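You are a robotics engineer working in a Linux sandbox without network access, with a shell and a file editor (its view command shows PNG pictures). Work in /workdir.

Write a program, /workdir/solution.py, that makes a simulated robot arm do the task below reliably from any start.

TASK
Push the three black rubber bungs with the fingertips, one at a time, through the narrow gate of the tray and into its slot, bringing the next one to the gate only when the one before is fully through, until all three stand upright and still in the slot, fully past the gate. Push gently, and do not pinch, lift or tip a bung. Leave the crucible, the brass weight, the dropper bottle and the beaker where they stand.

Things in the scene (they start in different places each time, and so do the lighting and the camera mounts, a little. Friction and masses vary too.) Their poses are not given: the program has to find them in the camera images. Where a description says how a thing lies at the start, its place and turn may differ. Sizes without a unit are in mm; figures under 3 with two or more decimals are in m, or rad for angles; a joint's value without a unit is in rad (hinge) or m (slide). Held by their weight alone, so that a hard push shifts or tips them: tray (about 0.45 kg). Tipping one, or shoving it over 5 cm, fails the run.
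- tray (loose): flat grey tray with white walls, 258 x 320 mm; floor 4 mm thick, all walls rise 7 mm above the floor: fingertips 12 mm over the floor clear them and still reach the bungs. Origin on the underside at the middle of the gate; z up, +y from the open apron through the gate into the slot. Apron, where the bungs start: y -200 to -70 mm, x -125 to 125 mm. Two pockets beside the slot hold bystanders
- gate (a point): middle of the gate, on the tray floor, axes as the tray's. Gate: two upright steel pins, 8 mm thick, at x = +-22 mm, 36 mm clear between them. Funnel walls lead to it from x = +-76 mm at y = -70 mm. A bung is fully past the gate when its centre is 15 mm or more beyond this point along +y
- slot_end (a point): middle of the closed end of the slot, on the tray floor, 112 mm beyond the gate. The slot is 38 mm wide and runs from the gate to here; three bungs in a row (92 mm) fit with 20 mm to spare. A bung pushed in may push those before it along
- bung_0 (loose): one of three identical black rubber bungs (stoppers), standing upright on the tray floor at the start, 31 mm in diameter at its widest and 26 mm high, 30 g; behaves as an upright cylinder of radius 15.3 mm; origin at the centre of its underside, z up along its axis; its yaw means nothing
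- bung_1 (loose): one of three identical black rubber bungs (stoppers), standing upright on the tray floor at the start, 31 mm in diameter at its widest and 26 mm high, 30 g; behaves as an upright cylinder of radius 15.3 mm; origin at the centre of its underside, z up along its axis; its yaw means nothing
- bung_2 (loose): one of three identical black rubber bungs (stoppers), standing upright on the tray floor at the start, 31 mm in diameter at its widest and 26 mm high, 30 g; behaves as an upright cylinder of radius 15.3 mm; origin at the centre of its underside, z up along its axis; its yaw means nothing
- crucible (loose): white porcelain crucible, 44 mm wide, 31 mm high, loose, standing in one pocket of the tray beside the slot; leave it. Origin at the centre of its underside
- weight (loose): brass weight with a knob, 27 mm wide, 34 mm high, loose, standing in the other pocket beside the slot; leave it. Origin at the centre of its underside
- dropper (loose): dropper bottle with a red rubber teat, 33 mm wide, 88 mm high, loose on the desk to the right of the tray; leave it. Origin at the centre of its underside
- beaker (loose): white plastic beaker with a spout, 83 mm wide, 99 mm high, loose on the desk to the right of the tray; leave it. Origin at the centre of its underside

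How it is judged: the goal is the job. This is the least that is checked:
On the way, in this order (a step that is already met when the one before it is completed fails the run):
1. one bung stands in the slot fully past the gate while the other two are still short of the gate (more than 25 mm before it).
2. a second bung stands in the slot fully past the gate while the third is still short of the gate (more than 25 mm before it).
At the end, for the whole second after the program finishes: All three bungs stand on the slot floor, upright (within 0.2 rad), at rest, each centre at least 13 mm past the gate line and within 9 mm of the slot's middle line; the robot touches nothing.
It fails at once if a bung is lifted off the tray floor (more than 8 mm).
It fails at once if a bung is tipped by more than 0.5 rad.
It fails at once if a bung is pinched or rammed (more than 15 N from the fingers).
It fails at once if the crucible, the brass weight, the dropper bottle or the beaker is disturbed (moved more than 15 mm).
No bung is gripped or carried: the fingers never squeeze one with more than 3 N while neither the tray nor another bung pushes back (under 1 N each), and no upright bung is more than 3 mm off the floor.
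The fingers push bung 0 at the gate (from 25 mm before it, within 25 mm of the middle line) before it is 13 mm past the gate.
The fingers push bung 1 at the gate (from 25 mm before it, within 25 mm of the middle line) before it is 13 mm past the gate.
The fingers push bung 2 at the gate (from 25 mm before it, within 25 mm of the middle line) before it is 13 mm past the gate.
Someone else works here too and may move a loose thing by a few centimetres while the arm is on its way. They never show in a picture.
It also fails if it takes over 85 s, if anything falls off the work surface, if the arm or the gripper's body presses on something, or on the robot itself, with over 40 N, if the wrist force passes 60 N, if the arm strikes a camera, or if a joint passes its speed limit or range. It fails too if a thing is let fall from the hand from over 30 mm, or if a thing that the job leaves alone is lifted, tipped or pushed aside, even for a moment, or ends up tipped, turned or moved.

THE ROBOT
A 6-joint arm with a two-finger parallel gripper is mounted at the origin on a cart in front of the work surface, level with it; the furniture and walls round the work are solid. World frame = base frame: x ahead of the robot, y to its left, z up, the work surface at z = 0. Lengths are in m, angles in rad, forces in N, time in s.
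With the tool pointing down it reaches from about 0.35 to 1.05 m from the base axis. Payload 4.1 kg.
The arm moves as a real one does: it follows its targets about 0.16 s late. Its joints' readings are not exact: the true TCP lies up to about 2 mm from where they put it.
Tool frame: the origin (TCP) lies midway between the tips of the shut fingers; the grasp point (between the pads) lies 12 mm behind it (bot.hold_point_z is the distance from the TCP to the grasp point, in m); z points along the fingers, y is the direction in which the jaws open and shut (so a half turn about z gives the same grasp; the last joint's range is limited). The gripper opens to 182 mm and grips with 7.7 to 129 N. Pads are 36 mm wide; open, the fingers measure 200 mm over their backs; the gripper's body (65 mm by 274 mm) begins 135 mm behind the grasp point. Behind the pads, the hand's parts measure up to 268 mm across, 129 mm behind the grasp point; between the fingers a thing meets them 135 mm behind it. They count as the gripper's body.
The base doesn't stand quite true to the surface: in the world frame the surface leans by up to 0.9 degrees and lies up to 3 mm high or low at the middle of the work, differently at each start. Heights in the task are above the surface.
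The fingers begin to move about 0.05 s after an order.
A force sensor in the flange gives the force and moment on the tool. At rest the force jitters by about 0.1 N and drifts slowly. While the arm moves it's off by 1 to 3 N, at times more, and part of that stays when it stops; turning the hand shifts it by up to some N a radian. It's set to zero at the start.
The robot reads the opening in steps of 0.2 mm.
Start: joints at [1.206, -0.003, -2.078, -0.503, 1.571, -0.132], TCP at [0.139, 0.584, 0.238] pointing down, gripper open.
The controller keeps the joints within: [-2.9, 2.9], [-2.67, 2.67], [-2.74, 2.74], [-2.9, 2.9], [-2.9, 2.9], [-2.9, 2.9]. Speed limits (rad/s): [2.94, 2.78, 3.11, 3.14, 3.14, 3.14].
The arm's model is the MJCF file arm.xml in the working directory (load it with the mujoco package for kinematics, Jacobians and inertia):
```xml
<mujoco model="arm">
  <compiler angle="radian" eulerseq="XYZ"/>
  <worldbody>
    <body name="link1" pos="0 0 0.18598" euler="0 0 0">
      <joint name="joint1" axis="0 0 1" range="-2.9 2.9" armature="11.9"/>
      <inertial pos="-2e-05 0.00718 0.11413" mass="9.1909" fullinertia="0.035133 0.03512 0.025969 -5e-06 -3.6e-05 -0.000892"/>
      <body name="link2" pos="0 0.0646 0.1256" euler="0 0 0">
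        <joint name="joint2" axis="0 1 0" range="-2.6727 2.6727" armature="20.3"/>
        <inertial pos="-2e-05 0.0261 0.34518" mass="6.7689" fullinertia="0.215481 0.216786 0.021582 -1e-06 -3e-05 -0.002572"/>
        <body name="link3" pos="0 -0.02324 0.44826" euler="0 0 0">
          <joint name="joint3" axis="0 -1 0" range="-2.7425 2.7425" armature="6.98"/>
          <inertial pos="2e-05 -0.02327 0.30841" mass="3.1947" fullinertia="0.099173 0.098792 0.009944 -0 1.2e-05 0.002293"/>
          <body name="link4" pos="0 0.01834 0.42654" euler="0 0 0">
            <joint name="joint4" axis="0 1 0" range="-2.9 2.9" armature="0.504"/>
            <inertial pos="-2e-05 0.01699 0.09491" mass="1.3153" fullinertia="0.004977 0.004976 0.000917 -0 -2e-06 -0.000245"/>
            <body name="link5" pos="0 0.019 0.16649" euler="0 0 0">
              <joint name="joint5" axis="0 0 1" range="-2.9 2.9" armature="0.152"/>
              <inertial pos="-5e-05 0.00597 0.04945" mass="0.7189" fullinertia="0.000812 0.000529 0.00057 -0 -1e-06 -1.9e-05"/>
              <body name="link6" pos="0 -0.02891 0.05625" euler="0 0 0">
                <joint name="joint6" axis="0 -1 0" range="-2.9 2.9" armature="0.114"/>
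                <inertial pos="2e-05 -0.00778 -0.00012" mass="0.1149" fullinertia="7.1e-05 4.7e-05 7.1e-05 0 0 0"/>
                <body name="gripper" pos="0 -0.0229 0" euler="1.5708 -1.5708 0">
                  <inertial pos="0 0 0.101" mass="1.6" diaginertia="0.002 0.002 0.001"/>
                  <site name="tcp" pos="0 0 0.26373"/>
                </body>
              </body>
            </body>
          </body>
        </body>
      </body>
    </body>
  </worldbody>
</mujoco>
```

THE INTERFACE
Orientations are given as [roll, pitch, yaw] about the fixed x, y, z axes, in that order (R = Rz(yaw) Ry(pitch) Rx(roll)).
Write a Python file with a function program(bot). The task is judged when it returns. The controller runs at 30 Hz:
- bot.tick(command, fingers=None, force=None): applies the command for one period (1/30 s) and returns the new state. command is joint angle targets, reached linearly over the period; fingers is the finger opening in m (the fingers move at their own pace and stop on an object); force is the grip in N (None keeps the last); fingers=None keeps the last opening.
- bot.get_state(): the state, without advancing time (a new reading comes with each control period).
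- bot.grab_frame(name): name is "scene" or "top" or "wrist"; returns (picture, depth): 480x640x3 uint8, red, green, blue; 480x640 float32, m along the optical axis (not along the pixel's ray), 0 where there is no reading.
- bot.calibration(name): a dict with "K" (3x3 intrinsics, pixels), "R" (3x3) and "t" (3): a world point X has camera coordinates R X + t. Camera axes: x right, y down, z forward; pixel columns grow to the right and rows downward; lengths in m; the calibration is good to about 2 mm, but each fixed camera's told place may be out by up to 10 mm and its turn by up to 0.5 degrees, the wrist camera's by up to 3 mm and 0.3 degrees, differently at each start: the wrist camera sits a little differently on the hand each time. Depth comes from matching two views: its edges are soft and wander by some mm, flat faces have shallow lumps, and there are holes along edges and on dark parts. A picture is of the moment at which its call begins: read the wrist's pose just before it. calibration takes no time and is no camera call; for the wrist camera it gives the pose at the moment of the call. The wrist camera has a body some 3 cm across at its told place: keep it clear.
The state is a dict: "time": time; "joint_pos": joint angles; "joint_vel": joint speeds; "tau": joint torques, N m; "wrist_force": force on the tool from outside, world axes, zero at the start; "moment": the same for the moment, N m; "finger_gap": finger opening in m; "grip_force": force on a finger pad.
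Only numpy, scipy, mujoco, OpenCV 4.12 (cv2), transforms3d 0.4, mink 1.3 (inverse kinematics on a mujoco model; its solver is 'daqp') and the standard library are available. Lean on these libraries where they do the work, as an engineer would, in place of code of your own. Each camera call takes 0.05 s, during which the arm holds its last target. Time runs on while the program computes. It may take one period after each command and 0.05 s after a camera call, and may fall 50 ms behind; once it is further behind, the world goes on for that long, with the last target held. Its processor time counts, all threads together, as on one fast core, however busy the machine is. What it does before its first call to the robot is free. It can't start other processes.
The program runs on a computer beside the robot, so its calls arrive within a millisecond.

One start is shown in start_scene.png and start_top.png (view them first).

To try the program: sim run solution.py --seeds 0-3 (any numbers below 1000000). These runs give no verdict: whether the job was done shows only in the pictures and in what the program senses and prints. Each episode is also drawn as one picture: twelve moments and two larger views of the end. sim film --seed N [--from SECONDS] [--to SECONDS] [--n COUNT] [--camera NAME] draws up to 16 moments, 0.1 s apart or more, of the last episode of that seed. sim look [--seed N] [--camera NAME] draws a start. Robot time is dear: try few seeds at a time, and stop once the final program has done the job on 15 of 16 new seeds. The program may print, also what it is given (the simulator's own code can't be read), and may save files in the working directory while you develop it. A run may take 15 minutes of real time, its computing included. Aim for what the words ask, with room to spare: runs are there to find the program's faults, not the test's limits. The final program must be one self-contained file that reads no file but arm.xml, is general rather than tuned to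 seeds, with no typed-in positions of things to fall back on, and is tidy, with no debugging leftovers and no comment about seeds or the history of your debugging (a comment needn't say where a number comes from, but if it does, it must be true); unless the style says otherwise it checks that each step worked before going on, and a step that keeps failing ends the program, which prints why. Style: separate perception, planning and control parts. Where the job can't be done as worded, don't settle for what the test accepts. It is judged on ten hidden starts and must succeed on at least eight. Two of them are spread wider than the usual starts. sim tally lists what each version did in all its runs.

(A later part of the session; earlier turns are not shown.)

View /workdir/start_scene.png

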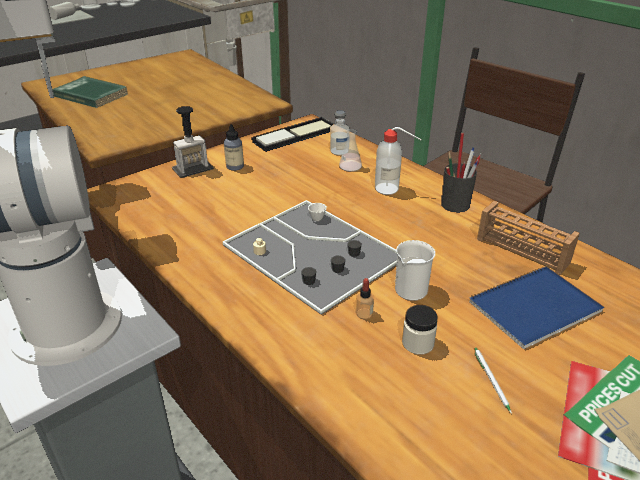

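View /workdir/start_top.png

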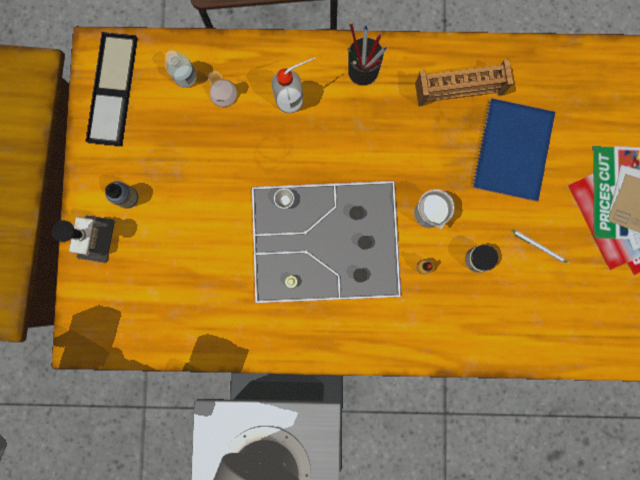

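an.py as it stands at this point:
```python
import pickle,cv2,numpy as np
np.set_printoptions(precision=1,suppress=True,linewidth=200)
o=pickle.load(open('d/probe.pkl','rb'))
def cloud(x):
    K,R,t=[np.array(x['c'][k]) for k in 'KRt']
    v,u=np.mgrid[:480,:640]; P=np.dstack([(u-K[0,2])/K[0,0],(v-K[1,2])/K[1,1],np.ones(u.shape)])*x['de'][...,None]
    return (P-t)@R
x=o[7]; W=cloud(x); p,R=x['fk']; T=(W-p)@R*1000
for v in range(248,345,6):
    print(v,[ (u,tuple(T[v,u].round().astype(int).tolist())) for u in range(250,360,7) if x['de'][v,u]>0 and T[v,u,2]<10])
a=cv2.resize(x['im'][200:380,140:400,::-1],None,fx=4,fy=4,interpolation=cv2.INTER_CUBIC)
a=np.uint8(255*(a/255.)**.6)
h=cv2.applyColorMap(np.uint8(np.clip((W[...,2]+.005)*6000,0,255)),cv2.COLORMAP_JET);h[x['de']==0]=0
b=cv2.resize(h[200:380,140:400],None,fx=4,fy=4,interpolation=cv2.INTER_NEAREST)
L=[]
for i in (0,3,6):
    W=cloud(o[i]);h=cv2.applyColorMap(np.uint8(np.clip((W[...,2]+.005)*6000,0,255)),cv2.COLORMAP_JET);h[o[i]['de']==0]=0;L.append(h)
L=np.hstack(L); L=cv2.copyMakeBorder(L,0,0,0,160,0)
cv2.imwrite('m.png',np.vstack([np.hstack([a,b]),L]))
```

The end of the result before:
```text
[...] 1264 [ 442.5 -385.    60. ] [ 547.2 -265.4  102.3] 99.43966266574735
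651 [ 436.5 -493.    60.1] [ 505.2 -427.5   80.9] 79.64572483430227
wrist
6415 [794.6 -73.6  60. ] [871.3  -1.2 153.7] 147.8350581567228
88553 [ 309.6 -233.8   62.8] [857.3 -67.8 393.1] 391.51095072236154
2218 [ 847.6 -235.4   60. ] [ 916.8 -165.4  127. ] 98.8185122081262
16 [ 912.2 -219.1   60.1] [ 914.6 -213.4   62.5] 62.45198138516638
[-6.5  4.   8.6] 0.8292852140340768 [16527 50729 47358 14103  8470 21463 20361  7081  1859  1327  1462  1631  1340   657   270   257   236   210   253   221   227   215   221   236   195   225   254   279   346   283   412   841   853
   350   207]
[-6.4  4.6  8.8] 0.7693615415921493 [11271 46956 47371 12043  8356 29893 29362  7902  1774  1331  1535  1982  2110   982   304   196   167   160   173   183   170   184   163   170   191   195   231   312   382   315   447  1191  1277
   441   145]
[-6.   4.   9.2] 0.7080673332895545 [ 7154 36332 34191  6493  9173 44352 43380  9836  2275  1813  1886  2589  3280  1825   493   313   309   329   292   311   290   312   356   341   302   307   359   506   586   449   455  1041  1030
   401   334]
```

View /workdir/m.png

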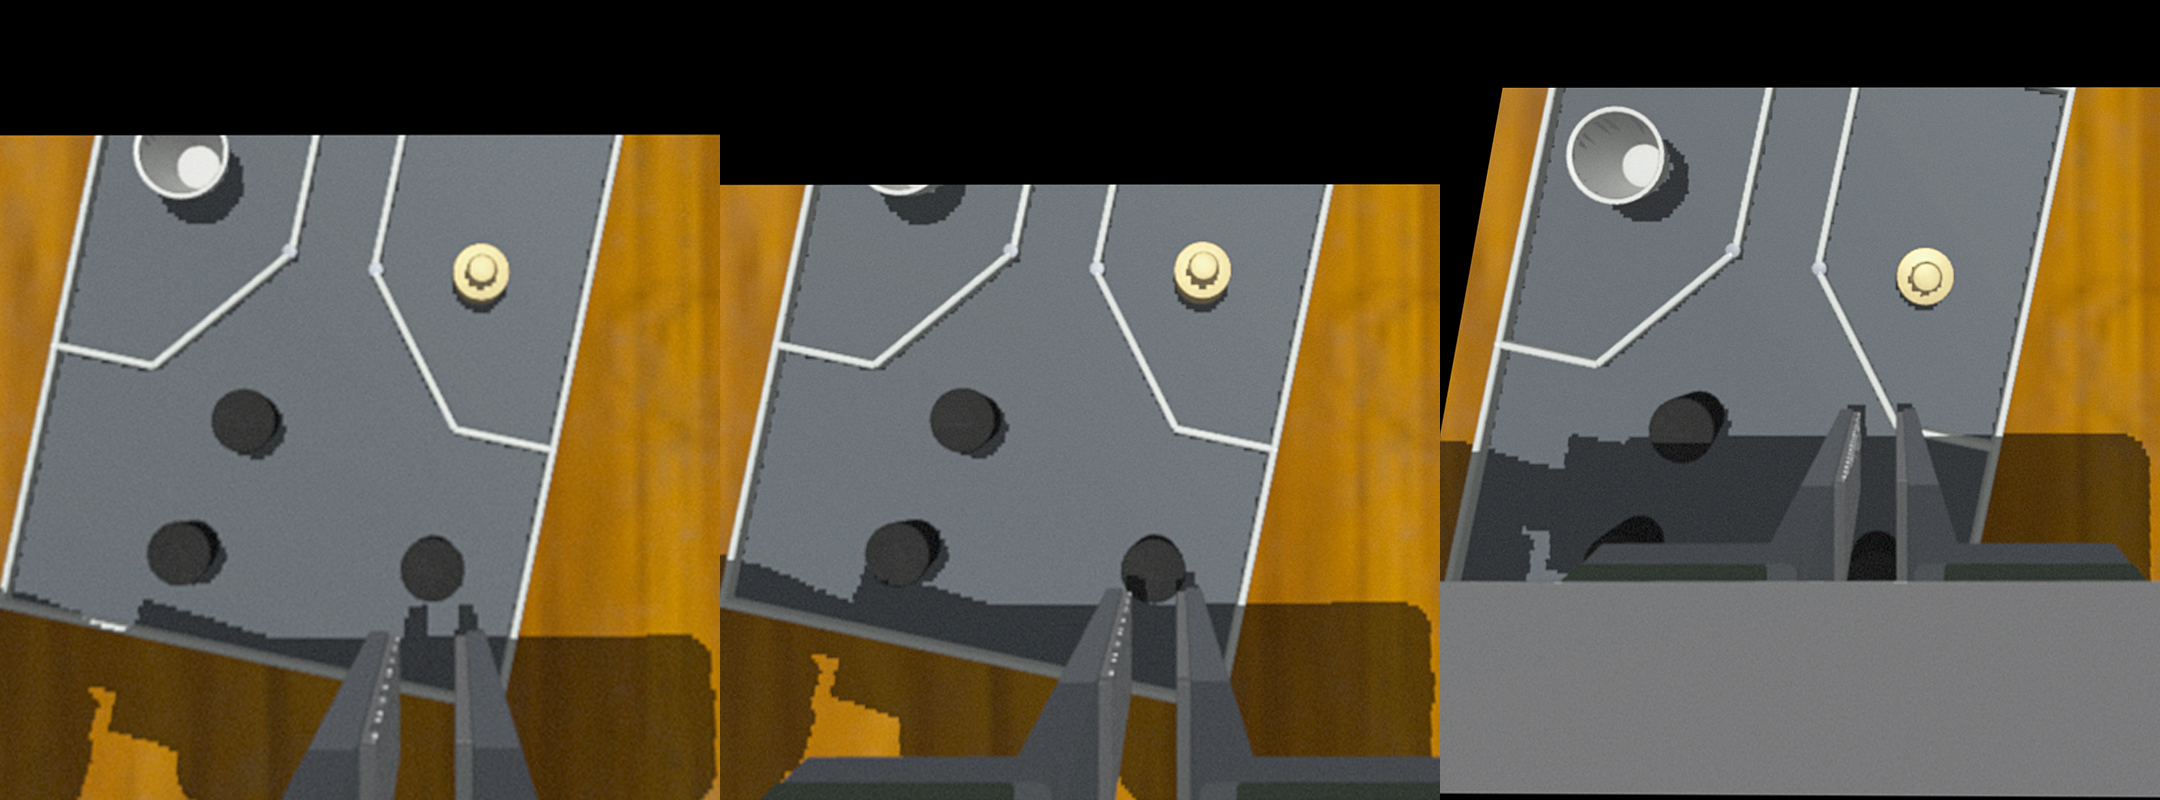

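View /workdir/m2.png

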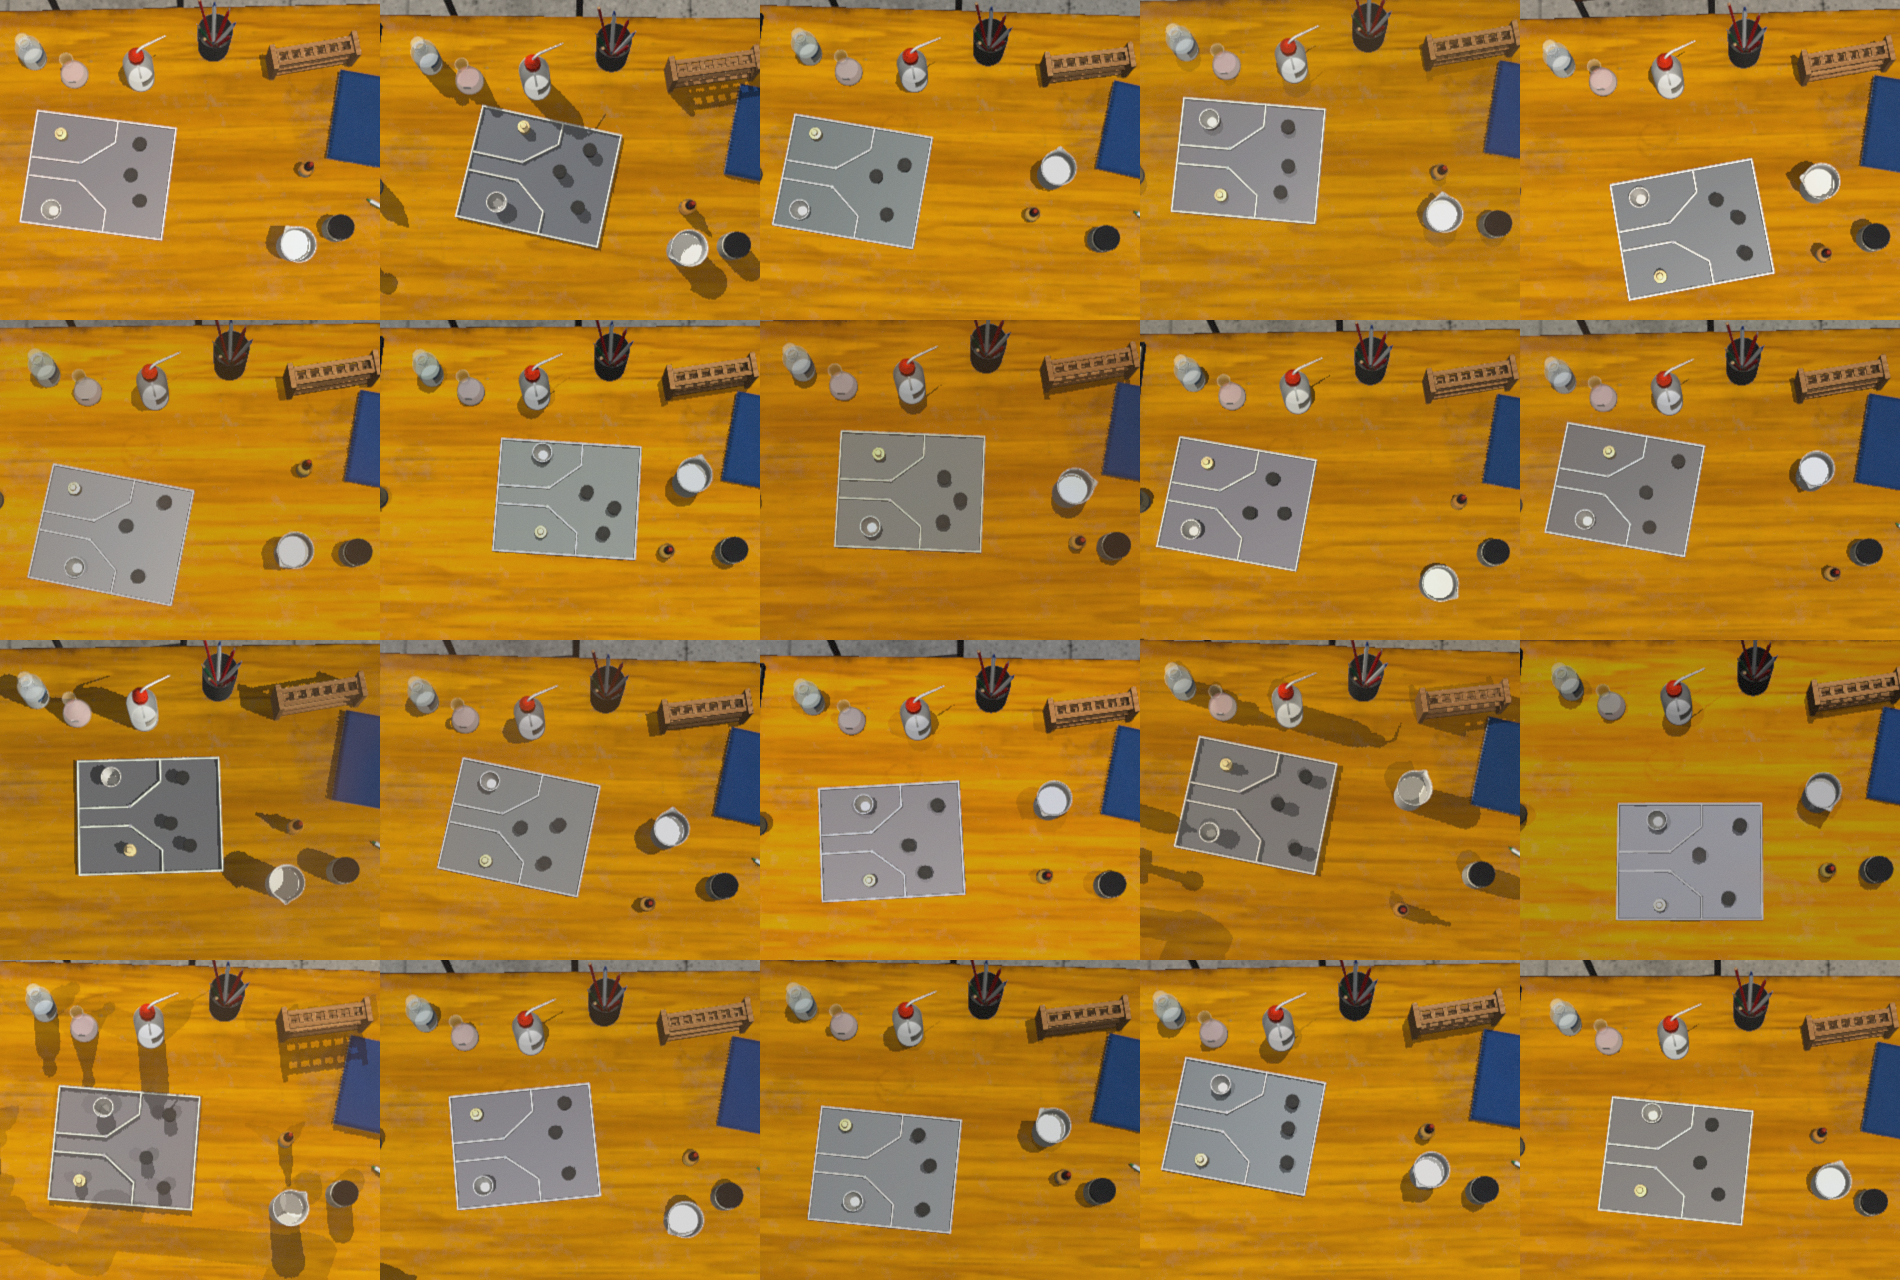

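```bash
cd /workdir; cat > solution.py <<'E'
"""Push three rubber bungs, one at a time, through the gate of a tray into its slot.

The fingers are held a little apart, so that their two front edges make a notch
in which a bung centres itself and can be steered without being gripped.  The
top camera finds the tray and the clutter round it; the wrist camera measures
the tray and the bungs and keeps watching them during each push.

Lengths are in m.  "Tray coordinates" have their origin on the tray floor in the
middle of the gate, +y into the slot, z up.  A heading is the direction of the
tool's x axis (the side the wrist camera is on) about the vertical.
"""
from dataclasses import dataclass
from itertools import product

import cv2
import mink
import mujoco
import numpy as np
from scipy.optimize import least_squares
from scipy.spatial.transform import Rotation

cv2.setNumThreads(1)

# ---------------------------------------------------------------- the things

BUNG_COUNT = 3
BUNG_RADIUS = 0.0153
BUNG_HEIGHT = 0.026
WALL_HEIGHT = 0.007
WALL_HALF_THICKNESS = 0.002
TRAY_LOW, TRAY_HIGH = np.array([-0.129, -0.204]), np.array([0.129, 0.116])
_RIGHT_WALLS = np.array([
    [[0.0, -0.202], [0.127, -0.202]], [[0.127, -0.202], [0.127, 0.114]],
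    [[0.127, 0.114], [0.0, 0.114]], [[0.021, 0.114], [0.021, 0.0]],
    [[0.022, 0.0], [0.078, -0.070]], [[0.078, -0.070], [0.127, -0.070]]])
WALLS = np.concatenate([_RIGHT_WALLS, _RIGHT_WALLS * [-1, 1]])   # centre lines
SLOT_PLACES = (0.091, 0.058, 0.025)   # where the first, second and third bung are left
THROUGH = 0.018                       # a bung beyond this y is fully past the gate
AT_GATE = -0.035                      # a bung beyond this y occupies the gate

# ------------------------------------------------------------------ the hand

FINGER_GAP = 0.018
FINGERS_HALF = np.array([0.018, 0.020])   # footprint of both fingertips, tool x and y
BODY_HALF = np.array([0.033, 0.137])      # footprint of the gripper's body
BODY_ABOVE_TIPS = 0.147
# From the TCP to the centre of a bung that touches both front edges.
NOTCH = FINGERS_HALF[0] + np.sqrt(BUNG_RADIUS ** 2 - (FINGER_GAP / 2) ** 2)
PUSH_HEIGHT, HOVER_HEIGHT, SURVEY_HEIGHT = 0.0125, 0.045, 0.150   # tips over the floor
SHOULDER_OFFSET = 0.0787                  # of the tool from the plane of the base joint
WRIST_RANGE = 2.82                        # usable part of the last joint's range
MIN_REACH = 0.345


class JobFailed(Exception):
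    """The job cannot go on."""


class StepFailed(Exception):
    """A step did not work; it may after a fresh look."""


def direction(angle):
    return np.stack([np.cos(angle), np.sin(angle)], axis=-1)


def turned(xy, angle):
    """2-D vectors turned by angle (broadcasting)."""
    x, y, c, s = xy[..., 0], xy[..., 1], np.cos(angle), np.sin(angle)
    return np.stack([c * x - s * y, s * x + c * y], axis=-1)


def wrapped(angle):
    return (angle + np.pi) % (2 * np.pi) - np.pi


def distance(a, b):
    return np.linalg.norm(np.subtract(a, b), axis=-1)


def wall_offsets(xy):
    """Vectors to 2-D points from each wall's centre line: (..., walls, 2)."""
    along = WALLS[:, 1] - WALLS[:, 0]
    rel = xy[..., None, :] - WALLS[:, 0]
    share = np.clip((rel * along).sum(-1) / (along ** 2).sum(-1), 0, 1)
    return rel - share[..., None] * along


def wall_distance(xy):
    return np.linalg.norm(wall_offsets(xy), axis=-1).min(-1)


def over_tray(xy, margin=0.0):
    return np.all((xy > TRAY_LOW - margin) & (xy < TRAY_HIGH + margin), axis=-1)


@dataclass(frozen=True)
class Frame:
    """A pose in the world; mostly the tray's."""
    R: np.ndarray
    p: np.ndarray

    @property
    def yaw(self):
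        return np.arctan2(self.R[1, 0], self.R[0, 0])

    def to_world(self, xy, z=0.0):
        return self.p + np.asarray(xy) @ self.R[:, :2].T + z * self.R[:, 2]

    def to_local(self, points):
        return (points - self.p) @ self.R

    def moved(self, shift, rotvec):
        """This frame shifted and turned along its own axes."""
        return Frame(self.R @ Rotation.from_rotvec(rotvec).as_matrix(), self.p + self.R @ shift)

    def towards(self, other, share):
        turn = Rotation.from_matrix(self.R.T @ other.R).as_rotvec()
        return self.moved(share * self.to_local(other.p), share * turn)


WORLD = Frame(np.eye(3), np.zeros(3))

# ================================================================ PERCEPTION


class View:
    """One colour and depth picture with its calibration."""

    def __init__(self, bot, camera):
        calibration = bot.calibration(camera)
        self.colour, self.depth = bot.grab_frame(camera)
        self.K, self.R, self.t = (np.asarray(calibration[key], float) for key in "KRt")
        rows, columns = self.depth.shape
        self.ray_x = np.float32((np.arange(columns) - self.K[0, 2]) / self.K[0, 0])[None, :]
        self.ray_y = np.float32((np.arange(rows) - self.K[1, 2]) / self.K[1, 1])[:, None]

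    def cloud(self, frame):
        """Per-pixel points in a frame's coordinates; NaN where there is no reading."""
        depth = np.where(self.depth > 0, self.depth, np.float32(np.nan))
        in_camera = cv2.merge([self.ray_x * depth, self.ray_y * depth, depth])
        origin = frame.to_local(-self.R.T @ self.t)
        return cv2.transform(in_camera, np.c_[frame.R.T @ self.R.T, origin])

    def rectified(self, image, frame, z, low, high, cell, fill):
        """An image resampled on the plane at height z: rows along y, columns along x."""
        corner = self.R @ frame.to_world(low, z) + self.t
        homography = self.K @ np.c_[cell * self.R @ frame.R[:, :2], corner]
        size = tuple(int(n) for n in np.round((high - low) / cell))
        return cv2.warpPerspective(image, homography, size, borderValue=fill,
                                   flags=cv2.INTER_LINEAR | cv2.WARP_INVERSE_MAP)


def grown(mask, pixels):
    return cv2.dilate(np.uint8(mask), np.ones((2 * pixels + 1,) * 2, np.uint8)) > 0


def rasterised(xy, low, high, cell):
    """A grid, rows along y, that is 1 in the cells holding a point."""
    size = np.ceil((high - low) / cell).astype(int)
    index = np.round((xy - low) / cell).astype(int)
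    index = index[np.all((index >= 0) & (index < size), axis=1)]
    grid = np.zeros(size[::-1], np.float32)
    grid[index[:, 1], index[:, 0]] = 1
    return grid


def level_to_floor(view, tray):
    """The tray's frame laid on the floor plane that the view shows."""
    points = view.cloud(tray)[::5, ::5].reshape(-1, 3)
    points = points[over_tray(points[:, :2], -0.008) & (np.abs(points[:, 2]) < 0.04)]
    if len(points) < 200:
        raise StepFailed("the tray floor is not in view")
    basis, z = np.c_[points[:, :2], np.ones(len(points))], points[:, 2]
    plane = np.array([0, 0, np.median(z)])
    for band in (0.008, 0.004, 0.0025, 0.002):
        near = np.abs(z - basis @ plane) < band
        plane = np.linalg.lstsq(basis[near], z[near], rcond=None)[0]
    return tray.moved([0, 0, plane[2]], [plane[1], -plane[0], 0])


def search_outline(xy, frame, low, high, yaws):
    """The tray pose whose walls best cover 2-D points, by template matching."""
    cell, half = 0.003, 0.21
    centre = (TRAY_LOW + TRAY_HIGH) / 2
    outline = np.linspace(WALLS[:, 0], WALLS[:, 1], 150).reshape(-1, 2) - centre
    evidence = cv2.GaussianBlur(rasterised(xy, low - half, high + half, cell), (0, 0), 1.2)
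    matches = []
    for yaw in yaws:
        template = rasterised(turned(outline, yaw), np.full(2, -half), np.full(2, half), cell)
        _, score, _, at = cv2.minMaxLoc(cv2.matchTemplate(evidence, template, cv2.TM_CCOEFF))
        matches.append((score / np.sqrt(template.sum()), yaw, at))
    _, yaw, at = max(matches)
    gate = low + cell * np.array(at) - turned(centre, yaw)
    return frame.moved([*gate, 0], [0, 0, yaw])


def wall_points(view, tray, margin):
    """Tray x, y of the pixels at wall height, away from the soft edges of taller things."""
    cloud = view.cloud(tray)
    z = cloud[..., 2]
    xy = cloud[(z > 0.0045) & ~grown(z > WALL_HEIGHT + 0.005, 8)][:, :2]
    return xy[over_tray(xy, margin)].astype(float)


def fit_outline(view, tray):
    """Refine a tray pose that is right to a few mm."""
    xy = wall_points(view, tray, 0.012)
    if len(xy) < 400:
        raise StepFailed("the tray's walls are not in view")
    xy = xy[::len(xy) // 400]
    along = WALLS[:, 1] - WALLS[:, 0]
    normals = turned(along / np.linalg.norm(along, axis=1, keepdims=True), np.pi / 2)
    wall = np.linalg.norm(wall_offsets(xy), axis=-1).argmin(-1)

    def misses(pose):
        return ((turned(xy - pose[:2], -pose[2]) - WALLS[wall, 0]) * normals[wall]).sum(-1)

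    pose = least_squares(misses, np.zeros(3), loss="cauchy", f_scale=0.003,
                         x_scale=[1e-3, 1e-3, 1e-2], gtol=None, ftol=1e-4, max_nfev=15).x
    if np.mean(wall_distance(turned(xy - pose[:2], -pose[2])) < 0.004) < 0.75:
        raise StepFailed("the tray's walls are not where they were")
    return tray.moved([*pose[:2], 0], [0, 0, pose[2]])


def find_tray_from_above(view):
    """A rough tray pose from the thin white lines that its walls make in the top picture."""
    low, high, cell = np.array([0.2, -0.55]), np.array([1.05, 0.55]), 0.002   # the arm's reach
    whiteness = np.log(np.float32(view.colour.min(axis=2)) + 20)
    ridges = cv2.morphologyEx(whiteness, cv2.MORPH_TOPHAT, np.ones((5, 5), np.uint8))
    ridges[grown(np.abs(view.cloud(WORLD)[..., 2]) > 0.04, 2)] = 0
    grid = view.rectified(ridges, WORLD, 0.01, low, high, cell, 0)
    xy = low + cell * np.argwhere(grid > 0.12)[:, ::-1]
    yaws = np.radians(np.arange(-180, 180, 4))
    return level_to_floor(view, search_outline(xy, WORLD, low + 0.1, high - 0.1, yaws))


def find_tray(view, guess):
    """The tray pose in a wrist view; the guess may be several cm out."""
    tray = level_to_floor(view, guess)
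    centre = (TRAY_LOW + TRAY_HIGH) / 2
    tray = search_outline(wall_points(view, tray, 0.07), tray, centre - 0.07, centre + 0.07,
                          np.radians(np.arange(-16, 17, 2)))
    return track_tray(view, track_tray(view, tray))


def track_tray(view, tray):
    return fit_outline(view, level_to_floor(view, tray))


def find_bungs(view, tray):
    """Tray x, y of the upright bungs in a wrist view: flat discs at a bung's height."""
    cell, reach = 0.001, 19
    z = view.cloud(tray)[..., 2]
    vote = np.float32(np.abs(z - BUNG_HEIGHT) < 0.005) - np.float32(z < BUNG_HEIGHT - 0.005)
    vote = view.rectified(vote, tray, BUNG_HEIGHT, TRAY_LOW, TRAY_HIGH, cell, 0)
    radius = np.hypot(*np.mgrid[-reach:reach + 1, -reach:reach + 1])
    disc = np.clip(BUNG_RADIUS / cell + 0.5 - radius, 0, 1)
    ring = (radius <= reach) - disc
    score = cv2.filter2D(vote, -1, (disc - ring) / (disc + ring).sum(),
                         borderType=cv2.BORDER_CONSTANT)
    bungs = []
    while True:
        _, best, _, at = cv2.minMaxLoc(score)
        if best < 0.55:
            return np.reshape(bungs, (-1, 2))
        corner = np.maximum(np.array(at) - 3, 0)
        peak = score[corner[1]:at[1] + 4, corner[0]:at[0] + 4]
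        moments = cv2.moments(np.maximum(peak - (best - 0.08), 0))
        x, y = TRAY_LOW + cell * (corner + np.array([moments["m10"], moments["m01"]]) / moments["m00"])
        in_pocket = y > -0.070 and abs(x) > 0.022 - 0.8 * min(y, 0)
        if not in_pocket:
            bungs.append((x, y))
        cv2.circle(score, at, 25, 0, -1)


def find_notch_side_offset(view, tool, gap):
    """Tool y at which the wrist camera sees the middle between the open fingers."""
    x, y, z = view.cloud(tool).reshape(-1, 3).T
    pads = (np.abs(x) < 0.010) & (z > -0.060) & (z < -0.012)
    faces = [y[pads & (np.abs(y - side * gap / 2) < 0.008)] for side in (-1, 1)]
    if min(map(len, faces)) < 50:
        raise JobFailed("the wrist camera does not see the open fingers")
    return float(np.median(faces[0]) + np.median(faces[1])) / 2


def find_clutter(view, tray, robot_above):
    """World points of whatever stands higher than the pushing fingertips."""
    cloud = view.cloud(tray)
    z = cloud[..., 2]
    points = cloud[(z > 0.018) & ~grown(z > robot_above, 7)]
    points = points[over_tray(points[:, :2], 0.25)]
    return tray.p + points @ tray.R.T


@dataclass
class Scene:
    tray: Frame
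    bungs: np.ndarray     # tray x, y
    clutter: np.ndarray   # tray x, y, z

    @property
    def through(self):
        return (self.bungs[:, 1] > THROUGH) & (np.abs(self.bungs[:, 0]) < 0.008)

# ================================================================== PLANNING


STAND_OFF = 0.012              # between the notch and the bung as the fingers come down
MAX_SKEW = np.radians(24)      # between hand and path; the notch holds a bung up to 36 deg
LINED_UP = -0.024              # from this y on, the bung travels along the middle line
PATH_STEPS = np.linspace(0, 1, 25)


@dataclass
class Push:
    bung: int
    path: np.ndarray       # of the bung's centre, tray x, y
    headings: np.ndarray   # of the hand along the path, in the tray's frame
    side: int              # +1: the notch on the camera's side pushes; -1: the one behind


class ClearanceMap:
    """Distance in the tray's plane to the nearest of some points."""
    LOW, HIGH, CELL = TRAY_LOW - 0.25, TRAY_HIGH + 0.25, 0.002

    def __init__(self, xy):
        free = np.uint8(rasterised(xy, self.LOW, self.HIGH, self.CELL) == 0)
        self.grid = self.CELL * cv2.distanceTransform(free, cv2.DIST_L2, cv2.DIST_MASK_5)

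    def of_box(self, centres, headings, half, spacing):
        """Clearance of a rectangle at each of many poses."""
        sides = [np.linspace(-h, h, int(np.ceil(2 * h / spacing)) + 1) for h in half]
        samples = centres[..., None, :] + turned(np.array(list(product(*sides))), headings[..., None])
        index = np.round((samples - self.LOW) / self.CELL).astype(int)
        index = np.clip(index, 0, np.array(self.grid.shape[::-1]) - 1)
        return self.grid[index[..., 1], index[..., 0]].min(-1)


def heading_range(world):
    """World headings that the last joint allows with the TCP at given points."""
    reach = np.linalg.norm(world[..., :2], axis=-1)
    base = np.arctan2(world[..., 1], world[..., 0]) - np.arcsin(SHOULDER_OFFSET / reach)
    return base - WRIST_RANGE, base + WRIST_RANGE


class Planner:
    """Picks the next push by scoring many candidate paths for length and clearance."""

    def __init__(self, scene):
        self.scene = scene
        xy, z = scene.clutter[:, :2], scene.clutter[:, 2]
        self.low_things = ClearanceMap(xy)
        self.tall_things = ClearanceMap(xy[z > PUSH_HEIGHT + BODY_ABOVE_TIPS - 0.015])

    def next_push(self):
        bungs = self.scene.bungs
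        waiting = np.flatnonzero(~self.scene.through)
        at_gate = [i for i in waiting if bungs[i, 1] > AT_GATE]
        options = [self.into_slot(i) for i in at_gate or waiting]
        if min(cost for cost, _ in options) == np.inf:
            options = [self.into_the_open(i, side) for i in waiting for side in (1, -1)]
        cost, push = min(options, key=lambda option: option[0])
        if cost == np.inf:
            raise StepFailed("no bung can be pushed without the hand or the bung hitting something")
        return push

    def into_slot(self, bung):
        """The best cubic curve to the middle line, continued straight through the gate."""
        start = self.scene.bungs[bung]
        entry = np.array([0, max(LINED_UP, start[1] + 0.012)])
        end = [0, max(SLOT_PLACES[self.scene.through.sum()], entry[1] + 0.002)]
        span = distance(start, entry)
        angle, lead, tail, skew = np.array(list(product(
            np.pi / 2 + np.radians(np.arange(-120, 121, 10)), (0.2, 0.45, 0.8), (0.15, 0.35),
            np.radians([-18, 0, 18])))).T[..., None]
        handles = [start, start + span * lead[..., None] * direction(angle),
                   entry - span * tail[..., None] * np.array([0, 1]), entry]
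        u = PATH_STEPS[:, None]
        curves = sum(w * u ** k * (1 - u) ** (3 - k) * handle
                     for k, (w, handle) in enumerate(zip((1, 3, 3, 1), handles)))
        straight = np.linspace(entry, end, 9)[1:]
        paths = np.concatenate([curves, np.tile(straight, (len(curves), 1, 1))], axis=1)
        step = np.gradient(paths, axis=1)
        course = np.pi / 2 + np.arctan2(-step[..., 0], step[..., 1])
        skews = skew * np.r_[1 - PATH_STEPS, np.zeros(len(straight))]
        return self.best(bung, paths, course, course + skews, 1, 0.05 * np.abs(skew[:, 0]))

    def into_the_open(self, bung, side):
        """The best straight push towards the middle of the apron, for a bung that is hemmed in."""
        start, middle = self.scene.bungs[bung], np.array([0, -0.10])
        angle, length = np.array(list(product(np.radians(np.arange(-180, 180, 10)),
                                              (0.03, 0.05, 0.07)))).T[..., None]
        paths = start + (length * PATH_STEPS)[..., None] * direction(angle)
        course = np.tile(angle, len(PATH_STEPS))
        yaw = self.scene.tray.yaw
        headings = wrapped(course + (side < 0) * np.pi + yaw) - yaw
        gain = distance(start, middle) - distance(paths[:, -1], middle)
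        extra = np.where(paths[:, -1, 1] < AT_GATE - 0.015, -5 * gain + 0.05 * (side < 0), np.inf)
        return self.best(bung, paths, course, headings, side, extra)

    def best(self, bung, paths, course, headings, side, extra_cost):
        """(cost, push) of the cheapest candidate; the cost is infinite if none is safe."""
        tray = self.scene.tray
        lowest, highest = heading_range(tray.to_world(paths - side * NOTCH * direction(headings)))
        headings = np.clip(headings, lowest - tray.yaw, highest - tray.yaw)
        skew = np.abs(wrapped(headings + (side < 0) * np.pi - course))
        stand_off = paths[:, :1] - side * STAND_OFF * direction(headings[:, :1])
        paths = np.concatenate([stand_off, paths], axis=1)
        headings = np.concatenate([headings[:, :1], headings], axis=1)
        tcp = paths - side * NOTCH * direction(headings)

        waiting = [xy for i, xy in enumerate(self.scene.bungs)
                   if i != bung and not self.scene.through[i]]
        others = np.reshape(waiting, (-1, 2))
        to_others = turned(others - tcp[..., None, :], -headings[..., None])
        fingers_to_bungs = np.linalg.norm(np.maximum(np.abs(to_others) - FINGERS_HALF, 0), axis=-1)
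        bung_to_bungs = distance(paths[..., None, :], others)
        to_walls = wall_distance(paths[:, 1:]) - WALL_HALF_THICKNESS - BUNG_RADIUS
        to_walls[paths[:, 1:, 1] > LINED_UP] = np.inf
        # Clearance along each path, the least allowed, and how much is comfortable.
        clearances = [
            (to_walls, min(0.003, to_walls[0, 0] - 0.0005), 0.010),
            (bung_to_bungs.min(-1, initial=1) - 2 * BUNG_RADIUS, 0.0, 0.012),
            (fingers_to_bungs.min(-1, initial=1) - BUNG_RADIUS, 0.005, 0.014),
            (self.low_things.of_box(tcp, headings, FINGERS_HALF, 0.013), 0.012, 0.030),
            (self.tall_things.of_box(tcp, headings, BODY_HALF, 0.023), 0.017, 0.040),
            (np.linalg.norm(tray.to_world(tcp)[..., :2], axis=-1), MIN_REACH, MIN_REACH + 0.02)]
        turns = np.abs(np.diff(headings, axis=1))
        cost = (extra_cost + distance(paths[:, 1:], paths[:, :-1]).sum(1)
                + 0.02 * turns.sum(1) + 0.1 * turns.max(1) + 0.05 * skew.max(1))
        cost[(skew.max(1) > MAX_SKEW) | (turns.max(1) > 0.4)] = np.inf
        for clearance, least, comfortable in clearances:
            worst = clearance.min(1)
            cost += 0.3 * (np.maximum(comfortable - worst, 0) / (comfortable - least)) ** 2
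            cost[worst < least] = np.inf
        i = cost.argmin()
        return cost[i], Push(bung, paths[i], headings[i], side)


def timed(push, period):
    """A push sampled once per control period: rows of bung x, y and hand heading."""
    steps = distance(push.path[1:], push.path[:-1])
    x, y = push.path[1:].T
    speed = np.where((y > LINED_UP - 0.01) & (y < 0.015), 0.035, 0.055)
    speed[np.cumsum(steps) < STAND_OFF + 0.006] = 0.022
    speed[-1] = 0.025
    durations = np.maximum(steps / speed, np.abs(np.diff(push.headings)) / 0.7)
    times = np.r_[0, np.cumsum(durations)]
    ticks = np.arange(period, times[-1] + period, period)
    return np.stack([np.interp(ticks, times, v) for v in (*push.path.T, push.headings)], axis=1)

# =================================================================== CONTROL


class Arm:
    """Moves the tool, pointing down, by position and heading."""
    PERIOD = 1 / 30

    def __init__(self, bot):
        model = mujoco.MjModel.from_xml_path("arm.xml")
        self.bot = bot
        self.command, self.measured = mink.Configuration(model), mink.Configuration(model)
        self.task = mink.FrameTask("tcp", "site", position_cost=1.0, orientation_cost=0.3)
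        self.limits = [mink.ConfigurationLimit(model, min_distance_from_limits=0.02)]
        self.command.update(np.array(bot.get_state()["joint_pos"]))
        tool = self.tool()
        self.position, self.heading = tool.p, tool.yaw
        self.usual_force = np.zeros(3)

    def tool(self):
        """The tool's pose by the joints' readings."""
        self.measured.update(np.array(self.bot.get_state()["joint_pos"]))
        pose = self.measured.get_transform_frame_to_world("tcp", "site")
        return Frame(pose.rotation().as_matrix(), pose.translation().copy())

    def step(self, position, heading, max_force=None):
        """Command one period; max_force bounds a sudden force on the tool."""
        down = mink.SO3.from_rpy_radians(np.pi, 0.0, heading)
        self.task.set_target(mink.SE3.from_rotation_and_translation(down, position))
        for _ in range(3):
            velocity = mink.solve_ik(self.command, [self.task], self.PERIOD, "daqp",
                                     damping=1e-6, limits=self.limits)
            self.command.integrate_inplace(velocity, self.PERIOD)
        self.position, self.heading = position, heading
        state = self.bot.tick(self.command.q, fingers=FINGER_GAP)
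        surprise = np.asarray(state["wrist_force"]) - self.usual_force
        self.usual_force += 0.03 * surprise
        if max_force and np.linalg.norm(surprise) > max_force:
            raise StepFailed(f"the fingers met a force of {np.linalg.norm(surprise):.1f} N")

    def move(self, position, heading=None, speed=0.25, max_force=None):
        """A straight move that starts and stops smoothly; speed is the mean."""
        heading = self.heading if heading is None else heading
        start, start_heading = self.position, self.heading
        duration = 0.25 + max(distance(position, start) / speed, abs(heading - start_heading) / 1.1)
        for u in np.linspace(0, 1, int(duration / self.PERIOD) + 2)[1:]:
            share = u ** 3 * (10 - 15 * u + 6 * u ** 2)
            self.step(start + share * (position - start),
                      start_heading + share * (heading - start_heading), max_force)

    def settle(self, duration=0.25):
        for _ in range(round(duration / self.PERIOD)):
            self.step(self.position, self.heading)


class Job:
    """Looks, plans and pushes until all the bungs stand in the slot."""
    MAX_FAILURES = 6
    LAST_START = 72.0     # s; a push begun later would not end in time
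    MAX_FORCE = 7.0
    TICKS_PER_LOOK = 6

    def __init__(self, bot):
        self.bot = bot
        self.arm = Arm(bot)
        tool, gap = self.arm.tool(), bot.get_state()["finger_gap"]
        self.notch_y = find_notch_side_offset(View(bot, "wrist"), tool, gap)
        top = View(bot, "top")
        self.tray = self.tray_from_above = find_tray_from_above(top)
        # Tall things are remembered, as the arm may hide them from above later on.
        clutter = find_clutter(top, self.tray, 0.23)
        self.tall_clutter = clutter[self.tray.to_local(clutter)[:, 2] > 0.12]

    def run(self):
        failures = 0
        self.arm.move(self.viewpoint(0.03, self.arm.position[2]), self.facing_slot(), speed=0.35)
        while True:
            try:
                scene = self.survey()
                if scene.through.all():
                    return
                if self.bot.get_state()["time"] > self.LAST_START:
                    raise JobFailed("no time is left for another push")
                self.carry_out(Planner(scene).next_push(), scene)
            except StepFailed as reason:
                failures += 1
                print(f"Step failed: {reason}.")
                if failures == self.MAX_FAILURES:
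                    raise JobFailed(f"{failures} steps failed, the last because {reason}") from None

    def facing_slot(self):
        return float(np.clip(wrapped(self.tray.yaw + np.pi / 2), *heading_range(self.tray.p)))

    def viewpoint(self, y, height):
        """The TCP position that puts the wrist camera over the middle line at y."""
        return self.tray.to_world([0, y - 0.08], height)

    def look_from(self, y):
        self.arm.move(self.viewpoint(y, SURVEY_HEIGHT), self.facing_slot())
        self.arm.settle()
        view = View(self.bot, "wrist")
        self.tray = find_tray(view, self.tray)
        return view, find_bungs(view, self.tray)

    def survey(self):
        """Look at the slot and, unless it is full, at the apron and its surroundings."""
        slot_view, ahead = self.look_from(0.03)
        ahead = ahead[ahead[:, 1] > AT_GATE - 0.01]
        if len(ahead) == BUNG_COUNT:
            scene = Scene(self.tray, ahead, np.zeros((0, 3)))
            if scene.through.all():
                return scene
        top = View(self.bot, "top")
        apron_view, bungs = self.look_from(-0.11)
        bungs = [xy for xy in bungs if not np.any(distance(ahead, xy) < BUNG_RADIUS)]
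        bungs = np.reshape([*ahead, *bungs], (-1, 2))
        if len(bungs) != BUNG_COUNT:
            raise StepFailed(f"{len(bungs)} upright bungs are in sight instead of {BUNG_COUNT}")

        # The top camera's heights are taken over the floor as that camera saw it.
        afar = np.r_[self.tall_clutter, find_clutter(top, self.tray_from_above, 0.23)]
        afar = np.c_[self.tray.to_local(afar)[:, :2], self.tray_from_above.to_local(afar)[:, 2]]
        near = self.tray.to_local(np.concatenate(
            [find_clutter(view, self.tray, SURVEY_HEIGHT - 0.02) for view in (slot_view, apron_view)]))
        near = near[distance(near[:, None, :2], bungs).min(1) > BUNG_RADIUS + 0.008]
        return Scene(self.tray, bungs, np.r_[near, afar[~over_tray(afar[:, :2], 0.01)]])

    def hand_pose(self, bung_xy, heading, side, height):
        """World TCP position and heading that put the notch on a bung."""
        tcp = bung_xy - turned(np.array([side * NOTCH, -self.notch_y]), heading)
        return self.tray.to_world(tcp, height), heading + self.tray.yaw

    def watch(self, push, scene):
        """Follow the tray and return the pushed bung's place, if seen; fail if things moved."""
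        view = View(self.bot, "wrist")
        tray = track_tray(view, self.tray)
        if distance(tray.p, self.tray.p) > 0.008:
            raise StepFailed("the tray has moved")
        self.tray = self.tray.towards(tray, 0.5)
        others = np.delete(scene.bungs, push.bung, axis=0)
        found = [xy for xy in find_bungs(view, tray)
                 if distance(others, xy).min() > 0.008
                 and not (xy[1] > THROUGH and distance(others, xy).min() < BUNG_RADIUS)]
        if len(found) > 1:
            raise StepFailed("another bung has moved")
        return found[0] if found else None

    def check_start(self, push, scene):
        self.arm.settle(0.15)
        bung = self.watch(push, scene)
        if bung is None and push.side < 0:   # hidden behind the fingers
            return
        if bung is None or distance(bung, scene.bungs[push.bung]) > 0.005:
            raise StepFailed("the bung is no longer where it was")

    def carry_out(self, push, scene):
        """Come down behind the bung, push it along its path, back off and rise."""
        def start(height):
            return self.hand_pose(push.path[0], push.headings[0], push.side, height)

        self.arm.move(*start(SURVEY_HEIGHT))
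        back_off = 0.0
        try:
            self.arm.move(*start(HOVER_HEIGHT), speed=0.16)
            self.check_start(push, scene)
            self.arm.move(*start(PUSH_HEIGHT), speed=0.05, max_force=self.MAX_FORCE)
            self.check_start(push, scene)
            back_off = 0.006
            self.follow(push, scene)
        finally:
            self.withdraw(push.side * back_off)

    def follow(self, push, scene):
        samples = timed(push, Arm.PERIOD)
        misses = 0
        for tick, (x, y, heading) in enumerate(samples, 1):
            self.arm.step(*self.hand_pose(np.array([x, y]), heading, push.side, PUSH_HEIGHT),
                          max_force=self.MAX_FORCE)
            if tick % self.TICKS_PER_LOOK:
                continue
            tool = self.arm.tool()
            bung = self.watch(push, scene)
            if push.side < 0:
                continue
            in_notch = False
            if bung is not None:
                ahead, aside, _ = tool.to_local(self.tray.to_world(bung)) - [NOTCH, self.notch_y, 0]
                waiting = distance(bung, scene.bungs[push.bung]) < 0.005
                in_notch = abs(aside) < 0.006 and (waiting or abs(ahead) < 0.007)
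            misses = 0 if in_notch else misses + 1
            if misses == 2:
                raise StepFailed("the bung slipped out of the notch")
        self.arm.settle()

    def withdraw(self, back_off):
        arm = self.arm
        if back_off:
            arm.move(arm.position - np.r_[back_off * direction(arm.heading), 0], speed=0.04)
        arm.move(self.tray.to_world(self.tray.to_local(arm.position)[:2], SURVEY_HEIGHT), speed=0.2)


def program(bot):
    try:
        Job(bot).run()
    except (JobFailed, StepFailed) as reason:
        print(f"Gave up: {reason}.")
    else:
        print("Done: all three bungs stand in the slot.")
E
cat > off.py <<'E'
import pickle,time,numpy as np, solution as S
np.set_printoptions(precision=1,suppress=True,linewidth=200)
o=pickle.load(open('d/probe.pkl','rb'))
class B:
    def __init__(s,x):s.x=x
    def calibration(s,n):return s.x['c']
    def grab_frame(s,n):return s.x['im'],s.x['de']
V=[S.View(B(x),'') for x in o]
t=time.process_time();tr=S.find_tray_from_above(V[0]);print(tr.p*1e3,np.degrees(tr.yaw),time.process_time()-t)
print(S.find_notch_side_offset(V[2],S.Frame(o[2]['fk'][1],o[2]['fk'][0]),.182))
for i in (3,6,7,10):
    t=time.process_time();tr=S.find_tray(V[i],tr);t1=time.process_time();tr=S.track_tray(V[i],tr);b=S.find_bungs(V[i],tr);print(tr.p*1e3,np.degrees(tr.yaw),b.ravel()*1e3,t1-t,time.process_time()-t1)
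    xy=S.wall_points(V[i],tr,.01);off=S.wall_offsets(xy);w=np.linalg.norm(off,axis=-1).argmin(1)
    print([ (k,(np.median(off[w==k,k],axis=0)*1e3).round(1).tolist()) for k in range(12) if (w==k).sum()>30])
    if i==3:
        sc=S.Scene(tr,b,tr.to_local(S.find_clutter(V[0],tr,.23)));sc.clutter=sc.clutter[~S.over_tray(sc.clutter[:,:2],.01)]
        t=time.process_time();p=S.Planner(sc).next_push();print(time.process_time()-t,p.bung,p.path.T*1e3,np.degrees(p.headings))
E
python3 off.py
```

```text
[534.1  55.   10.2] -11.999625158216446 0.46675866499999996
0.00042896345257759094
[526.3  50.2   8.8] -11.8568748997901 [ -39.2 -153.8  -22.5  -86.    80.5 -136.6] 0.23165359399999996 0.07675607899999992
[(0, [0.0, -0.1]), (1, [-0.0, 0.0]), (3, [0.1, 0.0]), (4, [-0.5, -0.4]), (5, [0.0, 0.1]), (6, [0.0, 0.4]), (7, [0.3, 0.0]), (9, [0.4, 0.0]), (10, [0.4, -0.4]), (11, [0.0, 0.0])]
0.5967827800000003 1 [[-33.6 -22.5 -19.1 -16.2 -13.5 -11.1  -9.   -7.2  -5.6  -4.3  -3.1  -2.2  -1.4  -0.8  -0.3   0.    0.2   0.4   0.4   0.4   0.4   0.3   0.2   0.1   0.    0.    0.    0.    0.    0.    0.    0.
    0.    0. ]
 [-90.5 -86.  -84.6 -83.  -81.3 -79.4 -77.4 -75.2 -72.9 -70.5 -68.  -65.3 -62.6 -59.8 -57.  -54.  -51.1 -48.1 -45.  -42.  -38.9 -35.9 -32.9 -29.9 -26.9 -24.   -9.6   4.7  19.1  33.5  47.9  62.2
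   76.6  91. ]] [22.4 22.4 24.8 30.  35.5 41.2 47.  52.7 58.1 63.2 67.9 72.2 76.  79.3 82.2 84.6 86.6 88.3 89.6 90.6 91.3 91.7 91.7 91.5 90.9 90.1 90.  90.  90.  90.  90.  90.  90.  90. ]
[527.1  50.2   8.9] -11.886653638620546 [ -23.   -85.4  -39.4 -153.4   80.  -136.3] 0.1399760200000002 0.03685692800000018
[(0, [0.0, 0.8]), (1, [-0.3, 0.0]), (3, [0.0, 0.0]), (4, [-0.5, -0.4]), (5, [0.0, 0.4]), (6, [0.0, 0.6]), (7, [0.1, 0.0]), (9, [0.1, 0.0]), (10, [0.7, -0.5]), (11, [0.0, 0.3])]
[528.1  50.3   9.4] -11.866327021760254 [-22.4 -85. ] 0.13508726299999996 0.03827049100000002
[(1, [-0.3, 0.0]), (3, [-0.1, 0.0]), (4, [-0.3, -0.3]), (5, [0.0, 0.4]), (7, [0.3, 0.0]), (9, [0.3, 0.0]), (10, [0.4, -0.3]), (11, [0.0, 0.9])]
[528.1  50.2   9.4] -11.836883768848189 [-22.3 -84.8] 0.13618605100000014 0.04393926000000015
[(1, [-0.3, 0.0]), (2, [0.0, -0.1]), (3, [0.1, 0.0]), (4, [-0.2, -0.2]), (5, [0.0, 0.5]), (7, [0.4, 0.0]), (9, [0.3, 0.0]), (10, [0.5, -0.4]), (11, [0.0, 1.0])]
```

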